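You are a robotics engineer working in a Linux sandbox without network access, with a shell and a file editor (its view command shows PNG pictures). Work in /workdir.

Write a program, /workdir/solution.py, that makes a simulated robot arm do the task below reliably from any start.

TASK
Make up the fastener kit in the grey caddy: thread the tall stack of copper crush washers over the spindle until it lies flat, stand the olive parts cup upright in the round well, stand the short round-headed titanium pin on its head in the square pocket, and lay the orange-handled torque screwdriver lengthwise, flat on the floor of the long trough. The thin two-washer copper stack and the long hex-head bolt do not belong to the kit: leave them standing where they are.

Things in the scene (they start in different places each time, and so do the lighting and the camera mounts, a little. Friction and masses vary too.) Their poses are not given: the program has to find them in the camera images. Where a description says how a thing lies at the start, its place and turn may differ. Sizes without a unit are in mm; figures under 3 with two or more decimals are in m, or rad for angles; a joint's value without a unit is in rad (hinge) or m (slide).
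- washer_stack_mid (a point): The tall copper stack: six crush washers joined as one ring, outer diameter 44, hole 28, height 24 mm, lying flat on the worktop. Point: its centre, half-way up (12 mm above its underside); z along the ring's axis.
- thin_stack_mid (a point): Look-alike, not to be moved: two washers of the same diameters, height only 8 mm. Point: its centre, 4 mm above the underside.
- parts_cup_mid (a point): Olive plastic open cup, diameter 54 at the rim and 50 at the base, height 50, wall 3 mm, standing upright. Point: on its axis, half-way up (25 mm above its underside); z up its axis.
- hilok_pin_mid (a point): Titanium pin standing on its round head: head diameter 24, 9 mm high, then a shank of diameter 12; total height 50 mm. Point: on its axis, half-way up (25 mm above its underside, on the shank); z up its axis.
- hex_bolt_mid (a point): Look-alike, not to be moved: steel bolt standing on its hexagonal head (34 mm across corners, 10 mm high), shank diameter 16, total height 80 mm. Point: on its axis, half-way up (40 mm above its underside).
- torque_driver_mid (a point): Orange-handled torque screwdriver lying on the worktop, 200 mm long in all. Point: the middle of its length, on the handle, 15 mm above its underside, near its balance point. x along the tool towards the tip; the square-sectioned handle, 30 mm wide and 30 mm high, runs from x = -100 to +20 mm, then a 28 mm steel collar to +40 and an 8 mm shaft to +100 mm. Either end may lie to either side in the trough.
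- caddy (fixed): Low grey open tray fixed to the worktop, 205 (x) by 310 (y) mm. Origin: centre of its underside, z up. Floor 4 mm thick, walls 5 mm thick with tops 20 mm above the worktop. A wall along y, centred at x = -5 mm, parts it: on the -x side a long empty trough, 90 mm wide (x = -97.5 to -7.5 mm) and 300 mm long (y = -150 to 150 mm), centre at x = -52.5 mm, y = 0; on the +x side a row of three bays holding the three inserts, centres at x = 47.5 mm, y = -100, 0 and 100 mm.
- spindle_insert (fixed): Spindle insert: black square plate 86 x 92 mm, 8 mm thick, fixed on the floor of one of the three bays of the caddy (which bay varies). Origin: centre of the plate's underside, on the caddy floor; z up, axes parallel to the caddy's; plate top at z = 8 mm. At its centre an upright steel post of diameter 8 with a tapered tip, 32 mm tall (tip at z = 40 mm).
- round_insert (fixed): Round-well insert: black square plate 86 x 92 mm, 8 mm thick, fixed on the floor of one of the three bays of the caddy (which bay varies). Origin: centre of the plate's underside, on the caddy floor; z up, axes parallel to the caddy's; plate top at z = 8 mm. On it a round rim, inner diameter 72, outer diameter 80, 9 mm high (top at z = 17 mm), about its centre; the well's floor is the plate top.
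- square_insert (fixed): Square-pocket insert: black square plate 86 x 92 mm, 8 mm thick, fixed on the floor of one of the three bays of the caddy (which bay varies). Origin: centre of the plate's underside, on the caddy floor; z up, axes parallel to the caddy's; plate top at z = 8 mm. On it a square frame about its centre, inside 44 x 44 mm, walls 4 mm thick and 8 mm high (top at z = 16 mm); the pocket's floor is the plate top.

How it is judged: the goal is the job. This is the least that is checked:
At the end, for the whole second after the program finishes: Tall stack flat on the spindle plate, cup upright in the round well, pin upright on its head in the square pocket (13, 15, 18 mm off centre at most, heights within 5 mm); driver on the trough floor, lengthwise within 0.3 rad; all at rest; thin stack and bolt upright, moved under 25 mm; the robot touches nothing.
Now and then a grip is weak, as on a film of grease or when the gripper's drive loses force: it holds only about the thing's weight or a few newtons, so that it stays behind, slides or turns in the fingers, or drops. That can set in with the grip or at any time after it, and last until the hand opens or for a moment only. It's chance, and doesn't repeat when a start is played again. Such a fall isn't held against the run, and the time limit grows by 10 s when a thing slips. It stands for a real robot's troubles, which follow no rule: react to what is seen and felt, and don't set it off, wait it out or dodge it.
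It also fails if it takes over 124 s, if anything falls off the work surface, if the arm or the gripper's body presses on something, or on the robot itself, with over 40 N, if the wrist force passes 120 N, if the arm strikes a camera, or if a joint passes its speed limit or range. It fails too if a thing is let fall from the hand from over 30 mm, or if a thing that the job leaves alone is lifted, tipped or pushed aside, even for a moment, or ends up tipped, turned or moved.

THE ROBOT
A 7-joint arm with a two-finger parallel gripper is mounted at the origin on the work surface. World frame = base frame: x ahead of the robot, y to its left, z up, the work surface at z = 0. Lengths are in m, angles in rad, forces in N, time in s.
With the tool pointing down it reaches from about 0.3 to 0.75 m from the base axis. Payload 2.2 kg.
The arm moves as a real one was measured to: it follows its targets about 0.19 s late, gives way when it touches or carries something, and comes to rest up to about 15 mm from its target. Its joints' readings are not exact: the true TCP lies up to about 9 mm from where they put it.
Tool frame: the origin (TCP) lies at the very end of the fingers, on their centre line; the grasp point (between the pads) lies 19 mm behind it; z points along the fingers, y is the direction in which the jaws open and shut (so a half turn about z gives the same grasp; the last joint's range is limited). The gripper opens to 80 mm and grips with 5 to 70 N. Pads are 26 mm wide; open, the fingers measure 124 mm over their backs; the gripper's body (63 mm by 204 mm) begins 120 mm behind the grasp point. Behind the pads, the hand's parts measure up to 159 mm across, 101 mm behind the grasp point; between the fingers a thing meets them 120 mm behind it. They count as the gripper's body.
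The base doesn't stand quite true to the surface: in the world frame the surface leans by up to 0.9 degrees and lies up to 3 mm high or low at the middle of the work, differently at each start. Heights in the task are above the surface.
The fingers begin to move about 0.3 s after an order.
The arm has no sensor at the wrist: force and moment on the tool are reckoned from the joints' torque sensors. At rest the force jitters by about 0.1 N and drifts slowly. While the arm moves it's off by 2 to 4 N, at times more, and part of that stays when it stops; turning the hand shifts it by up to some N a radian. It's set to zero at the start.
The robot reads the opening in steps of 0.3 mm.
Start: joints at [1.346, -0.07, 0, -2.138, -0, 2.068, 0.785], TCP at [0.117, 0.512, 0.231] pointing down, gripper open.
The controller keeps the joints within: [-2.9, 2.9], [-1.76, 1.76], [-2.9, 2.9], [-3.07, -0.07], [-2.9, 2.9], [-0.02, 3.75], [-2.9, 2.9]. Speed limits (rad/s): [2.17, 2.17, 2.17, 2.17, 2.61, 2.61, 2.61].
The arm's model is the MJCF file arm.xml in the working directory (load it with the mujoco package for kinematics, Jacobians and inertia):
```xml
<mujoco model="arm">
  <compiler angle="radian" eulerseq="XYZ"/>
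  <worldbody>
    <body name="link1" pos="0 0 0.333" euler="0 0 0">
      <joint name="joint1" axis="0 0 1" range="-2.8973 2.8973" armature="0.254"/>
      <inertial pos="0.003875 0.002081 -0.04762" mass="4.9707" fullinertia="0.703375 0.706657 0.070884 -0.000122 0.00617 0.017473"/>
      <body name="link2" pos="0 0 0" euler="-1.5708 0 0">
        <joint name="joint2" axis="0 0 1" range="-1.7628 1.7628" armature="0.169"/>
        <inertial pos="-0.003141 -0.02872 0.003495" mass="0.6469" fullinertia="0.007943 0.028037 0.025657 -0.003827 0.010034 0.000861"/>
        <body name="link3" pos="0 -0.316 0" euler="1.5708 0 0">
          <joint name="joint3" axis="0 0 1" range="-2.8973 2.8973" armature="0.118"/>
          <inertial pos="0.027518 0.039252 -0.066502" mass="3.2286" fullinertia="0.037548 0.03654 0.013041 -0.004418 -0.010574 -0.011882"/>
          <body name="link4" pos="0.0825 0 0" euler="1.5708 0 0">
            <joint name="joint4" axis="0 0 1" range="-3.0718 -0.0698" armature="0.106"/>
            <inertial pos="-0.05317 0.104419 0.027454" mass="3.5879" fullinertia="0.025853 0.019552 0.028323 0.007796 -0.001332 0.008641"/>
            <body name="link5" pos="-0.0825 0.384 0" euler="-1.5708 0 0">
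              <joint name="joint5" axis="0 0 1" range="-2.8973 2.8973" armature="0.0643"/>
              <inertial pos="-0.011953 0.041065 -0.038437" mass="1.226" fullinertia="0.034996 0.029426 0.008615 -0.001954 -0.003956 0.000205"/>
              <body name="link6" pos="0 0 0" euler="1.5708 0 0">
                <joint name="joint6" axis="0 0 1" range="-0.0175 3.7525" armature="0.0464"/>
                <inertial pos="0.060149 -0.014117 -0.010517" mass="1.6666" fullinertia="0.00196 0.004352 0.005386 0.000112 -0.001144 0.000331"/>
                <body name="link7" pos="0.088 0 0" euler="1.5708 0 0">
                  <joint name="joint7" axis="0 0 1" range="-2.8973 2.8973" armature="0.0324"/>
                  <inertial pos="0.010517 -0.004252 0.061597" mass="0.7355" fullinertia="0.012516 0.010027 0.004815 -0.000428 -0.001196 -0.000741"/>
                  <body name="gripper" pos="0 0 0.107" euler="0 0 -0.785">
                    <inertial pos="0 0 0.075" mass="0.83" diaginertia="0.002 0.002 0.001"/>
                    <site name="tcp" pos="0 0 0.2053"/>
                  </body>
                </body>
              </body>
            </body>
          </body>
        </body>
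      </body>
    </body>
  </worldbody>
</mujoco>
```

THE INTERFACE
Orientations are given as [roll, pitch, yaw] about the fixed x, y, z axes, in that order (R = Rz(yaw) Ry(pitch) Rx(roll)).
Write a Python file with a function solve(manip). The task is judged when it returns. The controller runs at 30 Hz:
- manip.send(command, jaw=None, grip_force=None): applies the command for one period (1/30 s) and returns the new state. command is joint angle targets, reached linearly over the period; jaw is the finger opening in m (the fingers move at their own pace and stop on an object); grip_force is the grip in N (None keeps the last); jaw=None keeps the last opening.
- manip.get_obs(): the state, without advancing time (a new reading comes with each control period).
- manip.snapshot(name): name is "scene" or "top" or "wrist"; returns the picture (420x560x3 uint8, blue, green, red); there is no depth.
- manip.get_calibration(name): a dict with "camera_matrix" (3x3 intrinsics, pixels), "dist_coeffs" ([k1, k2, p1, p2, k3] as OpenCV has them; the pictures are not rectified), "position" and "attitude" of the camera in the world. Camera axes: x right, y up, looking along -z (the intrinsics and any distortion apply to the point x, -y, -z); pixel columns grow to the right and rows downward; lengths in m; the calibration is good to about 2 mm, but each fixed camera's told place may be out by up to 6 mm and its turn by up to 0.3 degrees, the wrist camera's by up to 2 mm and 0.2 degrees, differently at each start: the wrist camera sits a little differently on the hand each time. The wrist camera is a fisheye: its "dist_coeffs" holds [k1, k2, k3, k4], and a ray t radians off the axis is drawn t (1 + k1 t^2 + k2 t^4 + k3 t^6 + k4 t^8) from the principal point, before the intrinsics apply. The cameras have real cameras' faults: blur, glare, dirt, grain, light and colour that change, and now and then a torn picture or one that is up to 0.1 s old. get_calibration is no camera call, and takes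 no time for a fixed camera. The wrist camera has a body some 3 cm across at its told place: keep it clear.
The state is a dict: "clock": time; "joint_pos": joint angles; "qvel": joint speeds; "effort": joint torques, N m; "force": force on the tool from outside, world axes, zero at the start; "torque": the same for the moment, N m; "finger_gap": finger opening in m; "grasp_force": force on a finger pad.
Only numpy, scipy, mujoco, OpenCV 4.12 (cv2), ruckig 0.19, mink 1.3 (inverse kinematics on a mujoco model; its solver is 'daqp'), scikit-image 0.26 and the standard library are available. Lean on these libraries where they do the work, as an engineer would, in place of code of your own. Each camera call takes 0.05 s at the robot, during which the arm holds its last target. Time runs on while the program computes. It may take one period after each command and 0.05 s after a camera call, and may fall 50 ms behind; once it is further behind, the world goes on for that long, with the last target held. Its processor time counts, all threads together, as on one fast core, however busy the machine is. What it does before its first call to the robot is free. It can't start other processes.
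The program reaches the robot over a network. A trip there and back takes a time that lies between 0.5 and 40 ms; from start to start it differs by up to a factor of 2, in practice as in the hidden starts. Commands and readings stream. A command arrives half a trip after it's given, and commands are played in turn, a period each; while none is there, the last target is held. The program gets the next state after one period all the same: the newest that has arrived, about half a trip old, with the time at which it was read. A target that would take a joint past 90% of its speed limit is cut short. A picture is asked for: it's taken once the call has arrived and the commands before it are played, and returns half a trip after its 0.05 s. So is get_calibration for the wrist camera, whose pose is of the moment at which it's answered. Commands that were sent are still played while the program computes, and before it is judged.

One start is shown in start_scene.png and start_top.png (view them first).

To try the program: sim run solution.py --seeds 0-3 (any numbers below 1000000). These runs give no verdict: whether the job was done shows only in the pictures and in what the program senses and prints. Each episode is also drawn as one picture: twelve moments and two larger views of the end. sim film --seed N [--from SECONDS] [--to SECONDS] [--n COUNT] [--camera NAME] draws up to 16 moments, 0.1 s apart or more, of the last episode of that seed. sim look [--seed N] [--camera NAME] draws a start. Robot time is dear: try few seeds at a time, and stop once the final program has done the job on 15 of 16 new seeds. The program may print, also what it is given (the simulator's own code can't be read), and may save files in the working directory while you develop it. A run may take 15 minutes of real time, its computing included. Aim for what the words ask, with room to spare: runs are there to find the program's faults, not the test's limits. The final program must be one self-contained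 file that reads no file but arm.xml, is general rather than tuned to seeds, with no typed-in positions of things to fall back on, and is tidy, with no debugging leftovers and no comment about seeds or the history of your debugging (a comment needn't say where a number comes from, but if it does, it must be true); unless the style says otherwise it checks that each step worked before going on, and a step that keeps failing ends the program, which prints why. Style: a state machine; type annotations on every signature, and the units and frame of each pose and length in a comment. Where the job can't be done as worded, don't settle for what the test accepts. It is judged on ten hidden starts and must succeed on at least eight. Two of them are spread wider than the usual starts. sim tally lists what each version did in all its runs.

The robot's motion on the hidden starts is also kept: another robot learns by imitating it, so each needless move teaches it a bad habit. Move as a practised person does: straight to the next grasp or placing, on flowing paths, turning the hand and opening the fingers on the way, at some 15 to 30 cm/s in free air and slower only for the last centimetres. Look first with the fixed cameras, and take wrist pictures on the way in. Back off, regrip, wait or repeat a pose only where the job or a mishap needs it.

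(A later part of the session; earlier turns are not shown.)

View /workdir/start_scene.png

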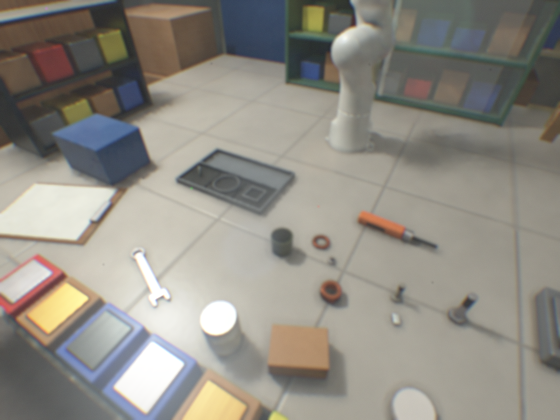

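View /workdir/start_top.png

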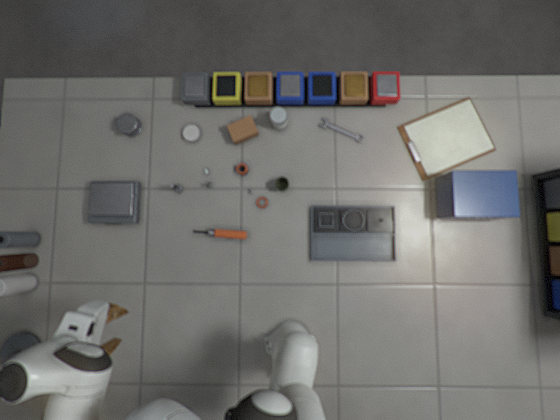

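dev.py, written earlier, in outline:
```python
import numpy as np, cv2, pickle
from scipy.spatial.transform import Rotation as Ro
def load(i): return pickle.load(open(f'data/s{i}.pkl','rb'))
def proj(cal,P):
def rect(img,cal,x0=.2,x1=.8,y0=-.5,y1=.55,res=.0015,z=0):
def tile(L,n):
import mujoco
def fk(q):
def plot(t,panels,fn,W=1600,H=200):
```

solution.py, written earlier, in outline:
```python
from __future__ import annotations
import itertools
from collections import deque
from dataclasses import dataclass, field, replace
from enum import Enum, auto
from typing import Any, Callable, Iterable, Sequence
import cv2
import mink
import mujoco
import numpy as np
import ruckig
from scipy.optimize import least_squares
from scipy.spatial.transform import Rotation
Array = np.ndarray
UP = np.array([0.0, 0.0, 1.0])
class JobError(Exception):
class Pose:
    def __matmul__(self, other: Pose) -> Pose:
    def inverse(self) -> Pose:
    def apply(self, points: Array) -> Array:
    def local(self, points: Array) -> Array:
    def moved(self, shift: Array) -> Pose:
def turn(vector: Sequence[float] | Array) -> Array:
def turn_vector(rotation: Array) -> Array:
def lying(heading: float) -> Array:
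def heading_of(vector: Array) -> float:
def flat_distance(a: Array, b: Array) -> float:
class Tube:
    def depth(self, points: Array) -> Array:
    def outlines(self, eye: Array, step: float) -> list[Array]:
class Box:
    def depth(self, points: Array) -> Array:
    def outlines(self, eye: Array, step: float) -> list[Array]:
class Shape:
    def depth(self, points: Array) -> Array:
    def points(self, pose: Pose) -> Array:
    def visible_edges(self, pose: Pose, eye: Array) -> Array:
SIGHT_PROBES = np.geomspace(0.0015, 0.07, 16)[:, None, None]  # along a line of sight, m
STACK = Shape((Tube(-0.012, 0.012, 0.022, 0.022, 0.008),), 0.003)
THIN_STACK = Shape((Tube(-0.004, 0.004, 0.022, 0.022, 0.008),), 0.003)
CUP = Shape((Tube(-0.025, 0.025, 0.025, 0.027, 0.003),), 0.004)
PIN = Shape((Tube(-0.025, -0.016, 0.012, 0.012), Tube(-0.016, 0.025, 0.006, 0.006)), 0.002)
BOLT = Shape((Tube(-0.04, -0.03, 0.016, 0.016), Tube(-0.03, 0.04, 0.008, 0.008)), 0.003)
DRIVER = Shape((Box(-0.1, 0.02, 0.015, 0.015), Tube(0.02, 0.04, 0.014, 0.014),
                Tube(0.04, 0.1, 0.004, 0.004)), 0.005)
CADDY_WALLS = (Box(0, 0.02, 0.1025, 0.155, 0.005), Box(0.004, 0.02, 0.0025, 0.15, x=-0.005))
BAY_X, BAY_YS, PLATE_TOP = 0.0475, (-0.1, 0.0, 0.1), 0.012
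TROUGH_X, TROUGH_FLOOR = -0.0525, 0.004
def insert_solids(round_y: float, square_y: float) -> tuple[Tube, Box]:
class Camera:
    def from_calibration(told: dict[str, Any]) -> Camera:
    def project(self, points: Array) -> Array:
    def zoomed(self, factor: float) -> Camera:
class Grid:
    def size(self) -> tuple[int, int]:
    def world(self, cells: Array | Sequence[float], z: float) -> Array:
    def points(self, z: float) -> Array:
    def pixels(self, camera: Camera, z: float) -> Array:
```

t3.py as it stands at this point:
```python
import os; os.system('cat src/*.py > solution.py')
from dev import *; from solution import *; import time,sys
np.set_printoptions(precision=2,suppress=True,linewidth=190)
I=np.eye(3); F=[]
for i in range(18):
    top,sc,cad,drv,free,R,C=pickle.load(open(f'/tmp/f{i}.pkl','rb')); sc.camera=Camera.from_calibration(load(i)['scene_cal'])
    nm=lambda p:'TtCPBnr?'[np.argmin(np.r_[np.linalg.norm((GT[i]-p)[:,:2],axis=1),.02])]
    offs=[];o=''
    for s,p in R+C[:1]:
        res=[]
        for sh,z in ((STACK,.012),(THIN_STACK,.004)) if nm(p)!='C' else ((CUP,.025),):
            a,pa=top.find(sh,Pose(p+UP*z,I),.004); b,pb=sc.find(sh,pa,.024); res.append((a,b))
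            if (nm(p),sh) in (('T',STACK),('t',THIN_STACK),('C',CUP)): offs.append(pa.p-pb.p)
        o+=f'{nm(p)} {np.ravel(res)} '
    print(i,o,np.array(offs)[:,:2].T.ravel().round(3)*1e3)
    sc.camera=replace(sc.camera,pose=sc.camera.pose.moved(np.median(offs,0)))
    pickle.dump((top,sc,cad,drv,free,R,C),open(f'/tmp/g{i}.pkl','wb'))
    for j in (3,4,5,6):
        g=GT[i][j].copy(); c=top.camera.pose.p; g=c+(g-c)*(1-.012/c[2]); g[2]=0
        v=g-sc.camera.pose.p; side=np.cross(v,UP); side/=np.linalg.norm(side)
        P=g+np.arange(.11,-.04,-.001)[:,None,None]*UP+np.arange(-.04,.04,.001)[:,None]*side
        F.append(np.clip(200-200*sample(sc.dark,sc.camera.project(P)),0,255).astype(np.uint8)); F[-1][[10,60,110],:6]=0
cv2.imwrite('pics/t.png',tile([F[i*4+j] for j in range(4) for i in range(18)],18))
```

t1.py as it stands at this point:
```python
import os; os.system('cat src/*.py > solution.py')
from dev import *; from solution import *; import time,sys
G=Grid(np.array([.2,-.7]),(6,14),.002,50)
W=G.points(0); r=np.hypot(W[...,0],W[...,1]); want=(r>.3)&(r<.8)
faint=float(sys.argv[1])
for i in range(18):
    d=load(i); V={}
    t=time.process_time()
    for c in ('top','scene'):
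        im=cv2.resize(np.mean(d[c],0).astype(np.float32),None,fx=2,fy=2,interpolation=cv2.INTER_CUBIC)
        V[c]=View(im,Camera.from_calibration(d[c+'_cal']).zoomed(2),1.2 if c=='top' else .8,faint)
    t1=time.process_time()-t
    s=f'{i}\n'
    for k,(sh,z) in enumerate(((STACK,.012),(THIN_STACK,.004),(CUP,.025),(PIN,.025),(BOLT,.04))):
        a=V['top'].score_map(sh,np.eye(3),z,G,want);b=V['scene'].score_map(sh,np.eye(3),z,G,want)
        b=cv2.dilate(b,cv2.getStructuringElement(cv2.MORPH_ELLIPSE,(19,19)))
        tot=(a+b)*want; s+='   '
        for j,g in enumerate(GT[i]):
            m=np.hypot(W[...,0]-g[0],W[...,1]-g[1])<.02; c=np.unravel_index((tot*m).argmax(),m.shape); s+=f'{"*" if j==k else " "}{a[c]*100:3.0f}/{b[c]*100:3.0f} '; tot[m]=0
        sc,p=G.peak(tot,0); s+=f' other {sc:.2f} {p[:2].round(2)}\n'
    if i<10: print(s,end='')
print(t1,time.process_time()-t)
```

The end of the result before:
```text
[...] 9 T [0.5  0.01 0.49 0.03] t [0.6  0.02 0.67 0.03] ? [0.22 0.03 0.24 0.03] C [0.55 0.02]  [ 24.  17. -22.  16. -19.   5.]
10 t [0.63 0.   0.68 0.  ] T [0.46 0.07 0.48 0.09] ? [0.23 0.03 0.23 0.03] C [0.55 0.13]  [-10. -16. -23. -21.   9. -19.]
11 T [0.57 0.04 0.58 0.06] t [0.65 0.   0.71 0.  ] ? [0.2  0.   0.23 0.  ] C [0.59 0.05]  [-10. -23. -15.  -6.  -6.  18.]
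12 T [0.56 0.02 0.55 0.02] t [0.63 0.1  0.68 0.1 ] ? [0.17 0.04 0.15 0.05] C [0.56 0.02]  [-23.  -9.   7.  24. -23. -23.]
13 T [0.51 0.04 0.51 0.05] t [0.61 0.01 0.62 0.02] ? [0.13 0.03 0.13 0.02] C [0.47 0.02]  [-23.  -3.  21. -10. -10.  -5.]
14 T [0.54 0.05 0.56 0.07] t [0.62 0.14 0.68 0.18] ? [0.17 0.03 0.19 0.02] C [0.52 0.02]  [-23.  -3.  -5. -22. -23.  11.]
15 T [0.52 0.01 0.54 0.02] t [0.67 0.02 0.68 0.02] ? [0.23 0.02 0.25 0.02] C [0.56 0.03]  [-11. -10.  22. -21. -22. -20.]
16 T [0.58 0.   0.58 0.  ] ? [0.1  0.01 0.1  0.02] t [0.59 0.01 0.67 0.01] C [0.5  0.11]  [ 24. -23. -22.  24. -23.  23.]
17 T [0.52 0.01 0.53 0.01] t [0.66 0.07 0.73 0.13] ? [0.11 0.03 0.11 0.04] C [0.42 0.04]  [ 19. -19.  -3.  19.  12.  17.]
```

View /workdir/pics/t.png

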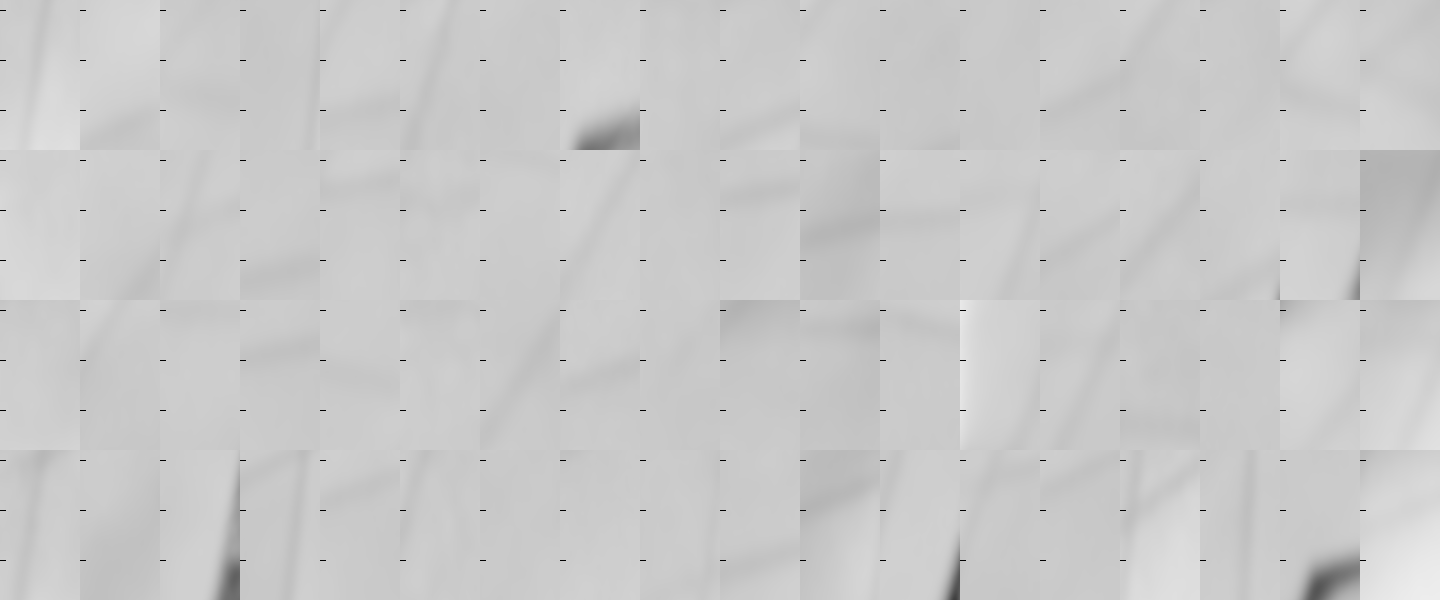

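```bash
cd /workdir; sed -i "s/load(i)\['scene_cal'\])/load(i)['scene_cal']).zoomed(2)/" t3.py; python t3.py
```

View /workdir/pics/t.png

```text
0 T [0.44 0.47 0.44 0.37] ? [0.23 0.23 0.25 0.14] t [0.44 0.43 0.44 0.6 ] C [0.45 0.41]  [13. 11. 19.  5.  3.  4.]
1 T [0.54 0.5  0.54 0.52] t [0.66 0.36 0.67 0.58] ? [ 0.    0.19 -0.01  0.14] C [0.56 0.51]  [-10. -13.  -8.   9.   7.  10.]
2 T [0.51 0.48 0.54 0.47] t [0.63 0.48 0.67 0.66] ? [0.15 0.19 0.13 0.17] C [0.39 0.46]  [ 7.  6. 14. -2. -2.  2.]
3 T [0.48 0.5  0.46 0.5 ] t [0.7  0.48 0.7  0.65] ? [0.25 0.2  0.26 0.27] C [0.5  0.49]  [ 2. -5.  4. -5. -6.  0.]
4 T [0.58 0.57 0.59 0.64] t [0.63 0.45 0.67 0.56] ? [0.19 0.1  0.22 0.06] C [0.53 0.49]  [ 2.  5. 10. -2.  1. -2.]
5 T [0.46 0.49 0.44 0.56] t [0.68 0.45 0.69 0.64] ? [0.24 0.26 0.25 0.33] C [0.47 0.44]  [ 3. -5. -1.  0.  1. -1.]
6 t [0.56 0.51 0.6  0.59] T [0.49 0.47 0.5  0.44] ? [0.19 0.24 0.15 0.27] C [0.54 0.5 ]  [-3.  2. -5. -4. -2. -4.]
7 T [0.56 0.39 0.56 0.49] t [0.63 0.46 0.71 0.61] ? [0.17 0.17 0.19 0.19] C [0.43 0.56]  [ 6.  2.  6. -2. -3. -2.]
8 T [0.59 0.5  0.58 0.49] t [0.43 0.35 0.45 0.44] ? [0.21 0.16 0.23 0.16] C [0.55 0.48]  [ -6. -10. -10.  -2.  -2.  -5.]
9 T [0.5  0.44 0.49 0.39] t [0.6  0.35 0.67 0.47] ? [0.22 0.26 0.24 0.23] C [0.55 0.46]  [11.  5. 13.  2.  0.  2.]
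10 t [0.63 0.49 0.68 0.53] T [0.46 0.5  0.48 0.55] ? [0.23 0.25 0.23 0.25] C [0.55 0.48]  [-5.  4.  0. -2. -3. -5.]
11 T [0.57 0.45 0.58 0.51] t [0.65 0.56 0.71 0.62] ? [0.2  0.14 0.23 0.12] C [0.59 0.52]  [-6. -6. -6.  0.  2.  2.]
12 T [0.56 0.5  0.55 0.51] t [0.63 0.44 0.68 0.6 ] ? [0.17 0.17 0.15 0.21] C [0.56 0.48]  [-2. -3. -4.  1.  0.  3.]
13 T [0.51 0.49 0.51 0.49] t [0.61 0.47 0.62 0.63] ? [0.13 0.25 0.13 0.22] C [0.47 0.42]  [6. 5. 9. 1. 0. 0.]
14 T [0.54 0.43 0.56 0.49] t [0.62 0.48 0.68 0.67] ? [0.17 0.13 0.19 0.13] C [0.52 0.46]  [-2. -5. -2.  3.  1.  2.]
15 T [0.52 0.45 0.54 0.45] t [0.67 0.47 0.68 0.63] ? [0.23 0.28 0.25 0.26] C [0.56 0.45]  [-2. -6. -2.  0.  2.  4.]
16 T [0.58 0.5  0.58 0.51] ? [0.1  0.12 0.1  0.13] t [0.59 0.26 0.67 0.42] C [0.5  0.49]  [ -8. -10.  -6.  -9.  -9. -11.]
17 T [0.52 0.48 0.53 0.43] t [0.66 0.42 0.73 0.54] ? [0.11 0.19 0.11 0.19] C [0.42 0.5 ]  [ -8. -10.  -1.   5.   8.   6.]
```

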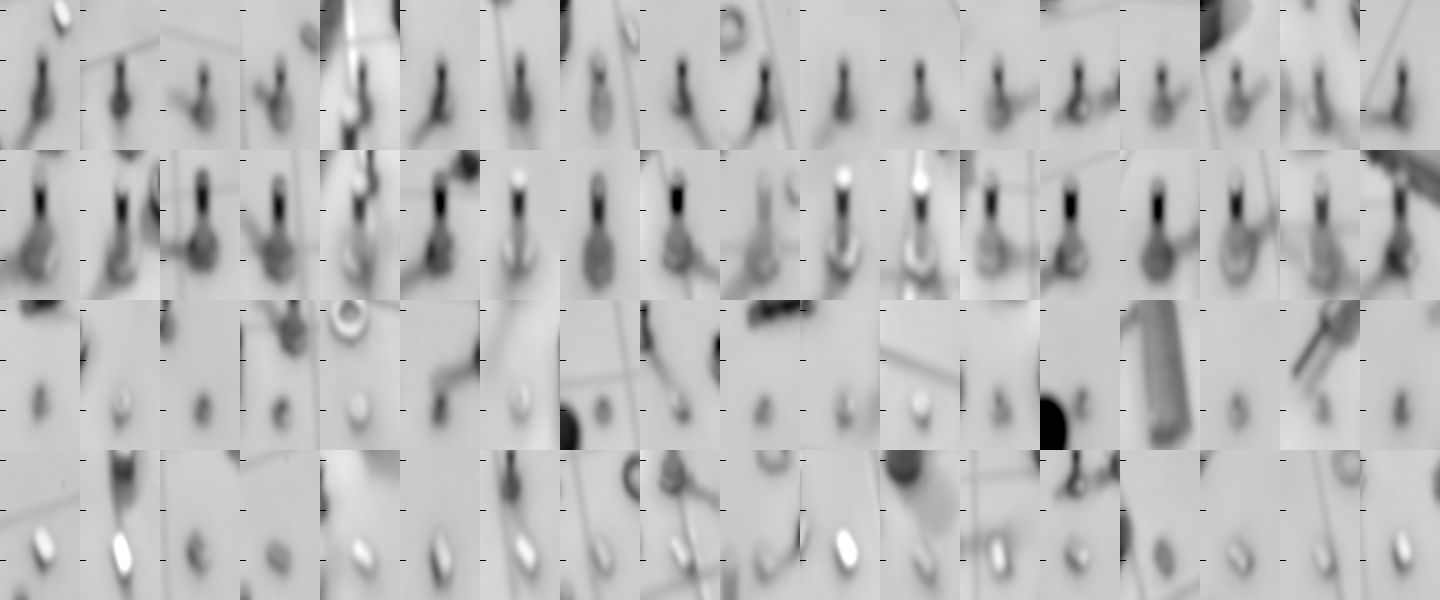

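```bash
cd /workdir; cat > src/e_survey.py <<'E'
@dataclass
class Layout:
    """Where things are. Poses and points in m, world frame."""
    caddy: Pose
    bay_votes: Array  # evidence for each of BAY_ORDERS
    poses: dict[Shape, Pose]
    oddments: list[Array]  # small loose hardware on the worktop, the most pin-like first

    @property
    def bays(self) -> dict[Shape, float]:
        """y (m, caddy frame) of the bay that each thing goes into."""
        return dict(zip((STACK, CUP, PIN), BAY_ORDERS[self.bay_votes.argmax()]))

    @property
    def caddy_shape(self) -> Shape:
        return Shape(CADDY_WALLS + insert_solids(self.bays[CUP], self.bays[PIN]), 0.008)


def upright(shape: Shape, point: Array) -> Pose:
    """World pose (m) of the shape standing on the worktop below a world point."""
    return Pose(np.array([point[0], point[1], -shape.solids[0].z0]), np.eye(3))


def find_stacks(top: FixedView, scene: FixedView, allowed: Array) -> dict[Shape, Pose]:
    """World poses (m) of the two copper rings. The tall one's hole is in its own shade."""
    rings = []
    for colour, point in peaks(top.ring_map() + spread(scene.ring_map(), 0.022), allowed, 6, 0.035):
        edges, pose = top.find(THIN_STACK, upright(THIN_STACK, point), 0.004)
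        thin, tall = (scene.find(shape, upright(shape, point), 0.024)[0] for shape in (THIN_STACK, STACK))
        hole = sample(blur(top.dark + top.red, 1.5), top.camera.project(pose.p[None, None])).item()
        rings.append((2 * colour + edges + max(thin, tall), hole + 2 * (tall - thin), pose.p))
    rings = sorted(sorted(rings, key=lambda ring: ring[0])[-2:], key=lambda ring: ring[1])
    return {shape: top.find(shape, upright(shape, ring[2]), 0.008)[1]
            for shape, ring in zip((THIN_STACK, STACK), rings)}


def find_studs(top: FixedView, scene: FixedView, allowed: Array) -> tuple[dict[Shape, Pose], list[Array]]:
    """World poses (m) of pin and bolt, and the points of other small things.

    From the side each shows the dark band of its thread, at a height of its own.
    """
    bands = {PIN: scene.spot_map(0.040, 0.005), BOLT: scene.spot_map(0.058, 0.007)}
    ripple = top.plan(top.dark, 0.01)
    ripple = np.abs(blur(ripple, 1.2) - blur(ripple, 9))
    spots = stands_out(ripple, 0, 0.009)
    found = []
    for contrast, point in peaks(spots, allowed, 16, 0.022):
        fits = {}
        for shape, band in bands.items():
            above, pose = top.find(shape, upright(shape, point), 0.008 if shape is BOLT else 0.004)
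            aside, seen = scene.find(shape, pose, 0.008)
            thread = np.clip(band[cells_near(seen.p, 0.002)].max(), 0, 0.2)
            fits[shape] = (above + aside + 1.5 * thread + 2 * min(contrast, 0.1), pose)
        found.append((contrast, fits))
    pin, bolt = max(((a[PIN], b[BOLT]) for (_, a), (_, b) in itertools.permutations(found, 2)
                     if flat_distance(a[PIN][1].p, b[BOLT][1].p) > 0.035),
                    key=lambda pair: pair[0][0] + pair[1][0])
    others = sorted((fits[PIN] for contrast, fits in found if contrast > 0.02), key=lambda fit: -fit[0])
    return {PIN: pin[1], BOLT: bolt[1]}, [
        pose.p * (1, 1, 0) for score, pose in others
        if score > 0.4 and min(flat_distance(pose.p, known[1].p) for known in (pin, bolt)) > 0.032]


def survey(top: FixedView, scene: FixedView) -> Layout:
    """Map the worktop, and shift the scene camera into agreement with the top one."""
    walls = Shape(CADDY_WALLS, 0.008)
    outline = top.refine(walls, find_caddy(top), ON_LEVEL)
    allowed = REACHABLE & (Box(-1, 1, 0.1025, 0.155).depth(outline.local(CELLS)) < -0.012)
    poses = {DRIVER: find_driver(top, allowed)}
    allowed &= ~cells_near(DRIVER.points(poses[DRIVER]), 0.003)
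    contrast, point = peaks(top.cup_map() + spread(scene.cup_map(), 0.022), allowed, 1, 0.04)[0]
    if contrast < 0.3:
        raise JobError("the cup is not to be seen")
    poses[CUP] = top.find(CUP, upright(CUP, point), 0.008)[1]
    shaft = cells_near(poses[DRIVER].apply(np.linspace(0.05, 0.1, 11)[:, None] * UP), 0.012)
    poses |= find_stacks(top, scene, (allowed | shaft) & ~cells_near(poses[CUP].p, 0.04))

    round_things = (CUP, STACK, THIN_STACK)
    shift = np.median([poses[s].p - scene.find(s, poses[s], 0.024)[1].p for s in round_things], axis=0)
    scene.camera = replace(scene.camera, pose=scene.camera.pose.moved(shift))
    allowed &= ~cells_near(np.array([poses[s].p for s in round_things]), 0.037)
    allowed &= ~cells_near(DRIVER.points(poses[DRIVER]), 0.009)
    studs, oddments = find_studs(top, scene, allowed)

    ways = [Pose(outline.p, outline.R @ turn(UP * angle)) for angle in (0, np.pi)]
    votes = [sum(bay_evidence(view, view.refine(walls, way, ON_LEVEL)) for view in (top, scene))
             for way in ways]
    best = int(np.argmax(np.max(votes, axis=1)))
    return Layout(top.refine(walls, ways[best], ON_LEVEL), votes[best], poses | studs, oddments)


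E
cat >> dev.py <<'E'
def over(im,cam,sh,pose,col=(0,255,0),r=8):
    for u in cam.project(pose.apply(sh.visible_edges(pose,cam.pose.p).mean(0))): cv2.circle(im,tuple(np.rint(u*16).astype(int)),r,col,-1,cv2.LINE_AA,4)
E
cat > t4.py <<'E'
import os; os.system('cat src/*.py > solution.py')
from dev import *; from solution import *; import time,sys,solution
np.set_printoptions(precision=2,suppress=True,linewidth=190)
def tr(f,e,a):
    if e=='return' and f.f_code.co_name=='find_studs': tr.found=f.f_locals['found']
for i in range(18):
    d=load(i); t=time.process_time()
    nm=lambda p:'TtCPBnr?'[np.argmin(np.r_[np.linalg.norm((GT[i]-p)[:,:2],axis=1),.017])]
    top,sc=[FixedView(d[c],Camera.from_calibration(d[c+'_cal'])) for c in ('top','scene')]
    sys.setprofile(tr); L=survey(top,sc); sys.setprofile(None)
    print(i,round(time.process_time()-t,2),''.join(nm(L.poses[s].p) for s in (STACK,THIN_STACK,CUP,PIN,BOLT)),''.join(map(nm,L.oddments)),*[' '.join(f'{nm(f[s][1].p)}{f[s][0]:.2f}' for c,f in sorted(tr.found,key=lambda x:-x[1][s][0])[:4])+' |' for s in (PIN,BOLT)],''.join(nm(f[PIN][1].p) for c,f in tr.found))
E
python t4.py
```

```text
0 1.1 TtCPB ?n???r???? P1.26 B1.03 ?0.81 n0.69 | B1.06 ?0.84 P0.73 ?0.61 | P?B??????r?????n
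1 1.03 TtCPB ?rn????? P1.31 B1.00 ?0.84 r0.79 | B1.19 P0.92 ?0.87 r0.65 | BP??n????r??????
2 0.95 TtCPB n???????? P1.29 n0.84 ?0.83 ?0.71 | B1.19 ?0.83 P0.82 ?0.60 | P?????n?????????
3 0.96 TtCP? ??r?????? P1.23 B1.16 ?0.83 ?0.66 | ?0.98 ?0.86 P0.71 ?0.64 | P??B????????r???
4 0.94 TtCP? n????B?? P1.08 ?0.85 n0.81 ?0.73 | ?0.99 B0.95 P0.67 ?0.62 | ?n?P?????B??????
5 0.93 TtCPB n?r???????? P1.27 B1.20 n0.90 ?0.75 | B1.25 P0.91 ?0.85 r0.60 | BP?n??????r?????
6 0.93 TtCPB ?n?r??? P1.22 B1.01 ?0.92 n0.78 | B1.09 P1.03 ?1.02 ?0.65 | ?P??Bn???????r??
7 0.93 TtCPB n??????? B1.25 P1.24 n0.83 ?0.71 | B1.09 ?0.76 P0.73 ?0.65 | P??B??????n?????
8 0.93 TtCPB ?n????? P1.37 B1.00 ?0.83 n0.81 | B1.03 P0.97 ?0.88 ?0.66 | ?B??P???n???????
9 0.97 TtCPB ?n?r???? P1.24 ?0.89 n0.82 ?0.76 | B1.00 ?0.92 P0.68 r0.55 | PB??n???r???????
10 0.93 TtCPB r??n????? P1.37 B1.16 r0.85 ?0.84 | B1.28 P0.92 ?0.91 ?0.74 | B?Pn????????r???
11 0.98 TtCPB ?n????r? P1.33 B1.09 ?0.93 n0.73 | B1.07 ?1.01 P0.83 ?0.54 | P???Bn?r????????
12 0.93 TtCPB r??????? P1.20 B0.92 r0.84 ?0.73 | B1.00 P0.87 ?0.77 ?0.56 | P?????r??B??????
13 0.89 TtCP? ?r???????? P1.13 ?0.84 ?0.79 r0.64 | ?0.95 ?0.85 P0.71 r0.60 | P??r????????????
14 0.94 TtCPB ???r???? P1.37 B1.18 ?0.69 ?0.69 | B1.27 ?0.80 P0.75 ?0.56 | BP????????????r?
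15 0.96 TtCPB n????????? P1.21 B0.83 n0.79 ?0.62 | B1.05 ?0.79 P0.74 n0.58 | ?PB???n?????????
16 0.78 TtCPB ???????? P1.05 B1.02 ?0.66 ?0.62 | B0.96 ?0.72 P0.70 ?0.62 | ?B?P????????????
17 0.66 Tt?PB n??r??????? P1.23 B1.06 n0.80 ?0.76 | B1.22 P0.92 ?0.91 ?0.65 | B?Pn???????????r
```

```bash
cd /workdir; cat > t5.py <<'E'
import os; os.system('cat src/*.py > solution.py')
from dev import *; from solution import *; import time,sys
T=[]
for i in map(int,sys.argv[1:]):
    d=load(i)
    V=[FixedView(d[c],Camera.from_calibration(d[c+'_cal'])) for c in ('top','scene')]
    L=survey(*V)
    for v,c in zip(V,('top','scene')):
        im=cv2.resize(d[c][0],None,fx=2,fy=2,interpolation=cv2.INTER_CUBIC)
        for s,p in L.poses.items(): over(im,v.camera,s,p,(0,0,255) if s in(BOLT,THIN_STACK) else (0,255,0),1)
        for p in L.oddments: cv2.circle(im,tuple(v.camera.project(p).astype(int)),9,(255,0,0))
        T.append(im[200:620,230:1030] if c=='top' else im[300:720,200:1000])
cv2.imwrite('pics/t.png',tile(T,2))
E
python t5.py 3 4 13 17
```

View /workdir/pics/t.png

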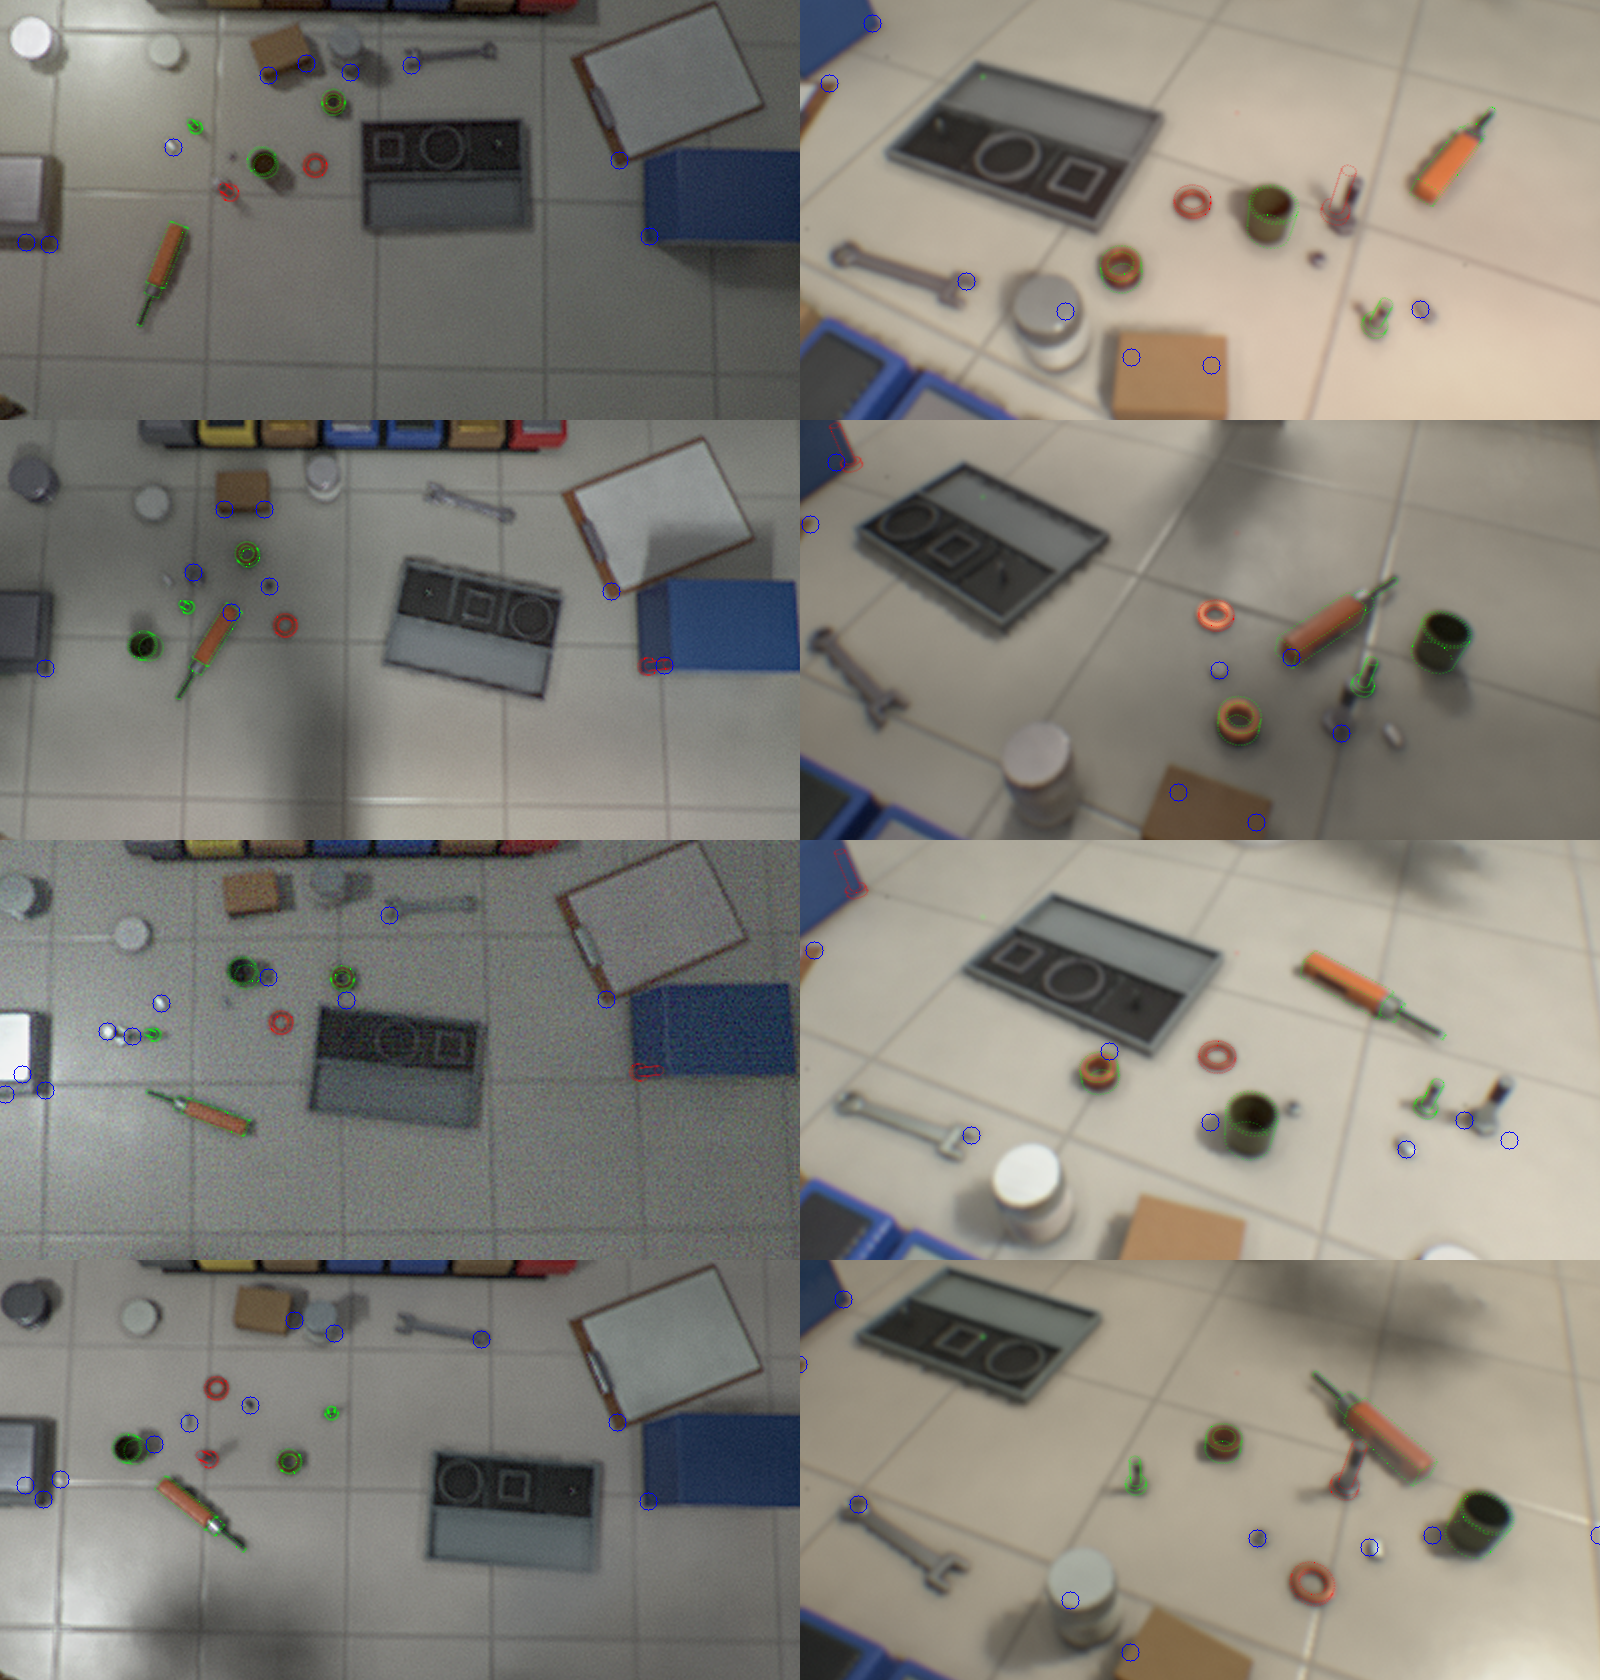

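```bash
cd /workdir; python - <<'E'
s=open('src/e_survey.py').read()
a=s.index('def find_studs'); b=s.index('def survey')
s=s[:a]+'''def find_studs(top: FixedView, scene: FixedView, allowed: Array,
               among: Array) -> tuple[dict[Shape, Pose], list[Pose]]:
    """World poses (m) of pin and bolt, and the next likeliest ones for the pin.

    From the side each shows the dark band of its thread, at a height of its own. Places far
    from the other parts, whose middle is the world point `among` (m), count for less.
    """
    away = np.hypot(CELLS[..., 0] - among[0], CELLS[..., 1] - among[1])
    allowed = allowed & (away < 0.55)
    found = {}
    for shape, band_z, band_radius in ((PIN, 0.040, 0.005), (BOLT, 0.058, 0.007)):  # m
        above, aside = (view.score_map(shape, np.eye(3), -shape.solids[0].z0, WORKTOP, allowed)
                        for view in (top, scene))
        band = np.clip(scene.spot_map(band_z, band_radius), 0, 0.2)
        plan = above + spread(aside + 1.5 * band, 0.007) - np.maximum(away - 0.3, 0)
        found[shape] = peaks(plan, allowed, 4, 0.03)
    pin, bolt = max(((a, b) for a in found[PIN] for b in found[BOLT] if flat_distance(a[1], b[1]) > 0.035),
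                    key=lambda pair: pair[0][0] + pair[1][0])
    spares = [upright(PIN, point) for _, point in found[PIN]
              if min(flat_distance(point, pin[1]), flat_distance(point, bolt[1])) > 0.03]
    return {PIN: upright(PIN, pin[1]), BOLT: upright(BOLT, bolt[1])}, spares


def find_oddments(top: FixedView, scene: FixedView, allowed: Array) -> list[Array]:
    """World points (m) of small loose hardware: specks that both cameras see at one place."""
    def specks(view: FixedView) -> Array:
        plan = blur(view.plan(view.dark, 0.005), 2.5)
        xx, xy, yy = (cv2.Sobel(plan, -1, 2 - k, k, scale=2.5 ** 2 / 4) for k in range(3))
        return np.abs(xx + yy) - np.hypot(xx - yy, 2 * xy)

    both = np.sqrt(np.maximum(specks(top), 0) * np.maximum(spread(specks(scene), 0.008), 0))
    return [point for score, point in peaks(both, allowed, 12, 0.02) if score > 0.02]


'''+s[b:]
s=s.replace('''    studs, oddments = find_studs(top, scene, allowed)
''','''    studs, spare_pins = find_studs(top, scene, allowed, np.mean([pose.p for pose in poses.values()], 0))
    oddments = find_oddments(top, scene, allowed & ~cells_near(np.array([s.p for s in studs.values()]), 0.032))
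''').replace('poses | studs, oddments)','poses | studs, spare_pins, oddments)').replace('''    oddments: list[Array]  # small loose hardware on the worktop, the most pin-like first
''','''    spare_pins: list[Pose]  # where else the pin may be, should a close look not find it
    oddments: list[Array]  # small loose hardware, which the fingers keep away from
''').replace("DRIVER.points(poses[DRIVER]), 0.009)","DRIVER.points(poses[DRIVER]), 0.015)")
open('src/e_survey.py','w').write(s)
E
cat > t4.py <<'E'
import os; os.system('cat src/*.py > solution.py')
from dev import *; from solution import *; import time,sys,solution
np.set_printoptions(precision=2,suppress=True,linewidth=190)
pk=solution.peaks; calls=[]
def pk2(*a): calls.append(pk(*a)); return calls[-1]
solution.peaks=pk2
for i in range(18):
    d=load(i); t=time.process_time()
    nm=lambda p:'TtCPBnr?'[np.argmin(np.r_[np.linalg.norm((GT[i]-p)[:,:2],axis=1),.02])]
    top,sc=[FixedView(d[c],Camera.from_calibration(d[c+'_cal'])) for c in ('top','scene')]
    L=survey(top,sc)
    print(i,round(time.process_time()-t,2),''.join(nm(L.poses[s].p) for s in (STACK,THIN_STACK,CUP,PIN,BOLT)),*[' '.join(f'{nm(p)}{s:.2f}' for s,p in c[:3])+' |' for c in calls[-3:-1]],' '.join(f'{nm(p)}{s*1e3:.0f}' for s,p in calls[-1] if -.1<p[1]<.5 and p[0]<.72))
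E
python t4.py
```

```text
0 1.29 TtCPB P1.06 B0.85 n0.55 | B0.86 P0.71 ?0.49 | r81 n77 ?61 ?60 ?59 ?51 ?45
1 1.22 TtCPB P1.03 B0.97 r0.57 | B0.98 P0.64 r0.51 | n136 r112 ?99 ?44 ?37 ?35
2 1.09 TtCPB P1.07 ?0.68 n0.66 | B0.96 P0.60 ?0.48 | n165 r109 ?79 ?59 ?59
3 1.13 TtCPB P1.01 B0.95 n0.52 | B0.94 P0.57 n0.48 | n139 r102 ?49
4 1.08 TtCPB P0.88 B0.62 n0.60 | B0.70 ?0.58 ?0.47 | n121 r69 ?40 ?39
5 1.08 TtCPB P1.05 B0.98 n0.69 | B1.04 P0.75 ?0.48 | n141 ?67 r66 ?51
6 1.07 TtCPB P0.96 B0.71 n0.56 | B0.90 P0.76 ?0.49 | n118 r62 ?53 ?38
7 1.1 TtCPB B1.04 P1.01 n0.62 | B0.99 P0.55 ?0.45 | n133 ?81 ?63 r54 ?50
8 1.11 TtCPB P1.15 B0.66 n0.56 | B0.82 P0.76 ?0.51 | n133 r103 ?44 ?43 ?37 ?36
9 1.12 TtCPB P1.02 B0.66 n0.58 | B0.79 P0.58 ?0.48 | n131 r77 ?59 ?56 ?54
10 1.1 TtCPB P1.15 B0.94 r0.61 | B1.05 P0.67 ?0.48 | n145 r90 ?59 ?39 ?34
11 1.14 TtCPB P1.14 B0.87 n0.53 | B0.85 P0.64 ?0.57 | n111 r67 ?57
12 1.12 TtCPB P0.99 B0.72 r0.63 | B0.81 P0.66 ?0.47 | r147 n86 ?69 ?50 ?45
13 1.34 TtCPB P0.93 B0.75 ?0.45 | B0.84 P0.55 r0.55 | r107 n71 ?60 ?55 ?43
14 1.28 TtCPB P1.20 B0.99 ?0.65 | B1.08 P0.61 ?0.54 | r100 ?54 ?49
15 1.28 TtCPB P1.00 B0.81 n0.61 | B0.84 P0.53 ?0.48 | n87 r67 ?58 ?56 ?52
16 1.27 TtCPB P0.89 B0.85 n0.59 | B0.75 P0.51 ?0.48 | n100 r53 r51 ?50
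17 1.15 TtCPB P1.01 B0.97 n0.61 | B1.00 P0.74 ?0.54 | n180 ?69 ?66 ?65 r63
```

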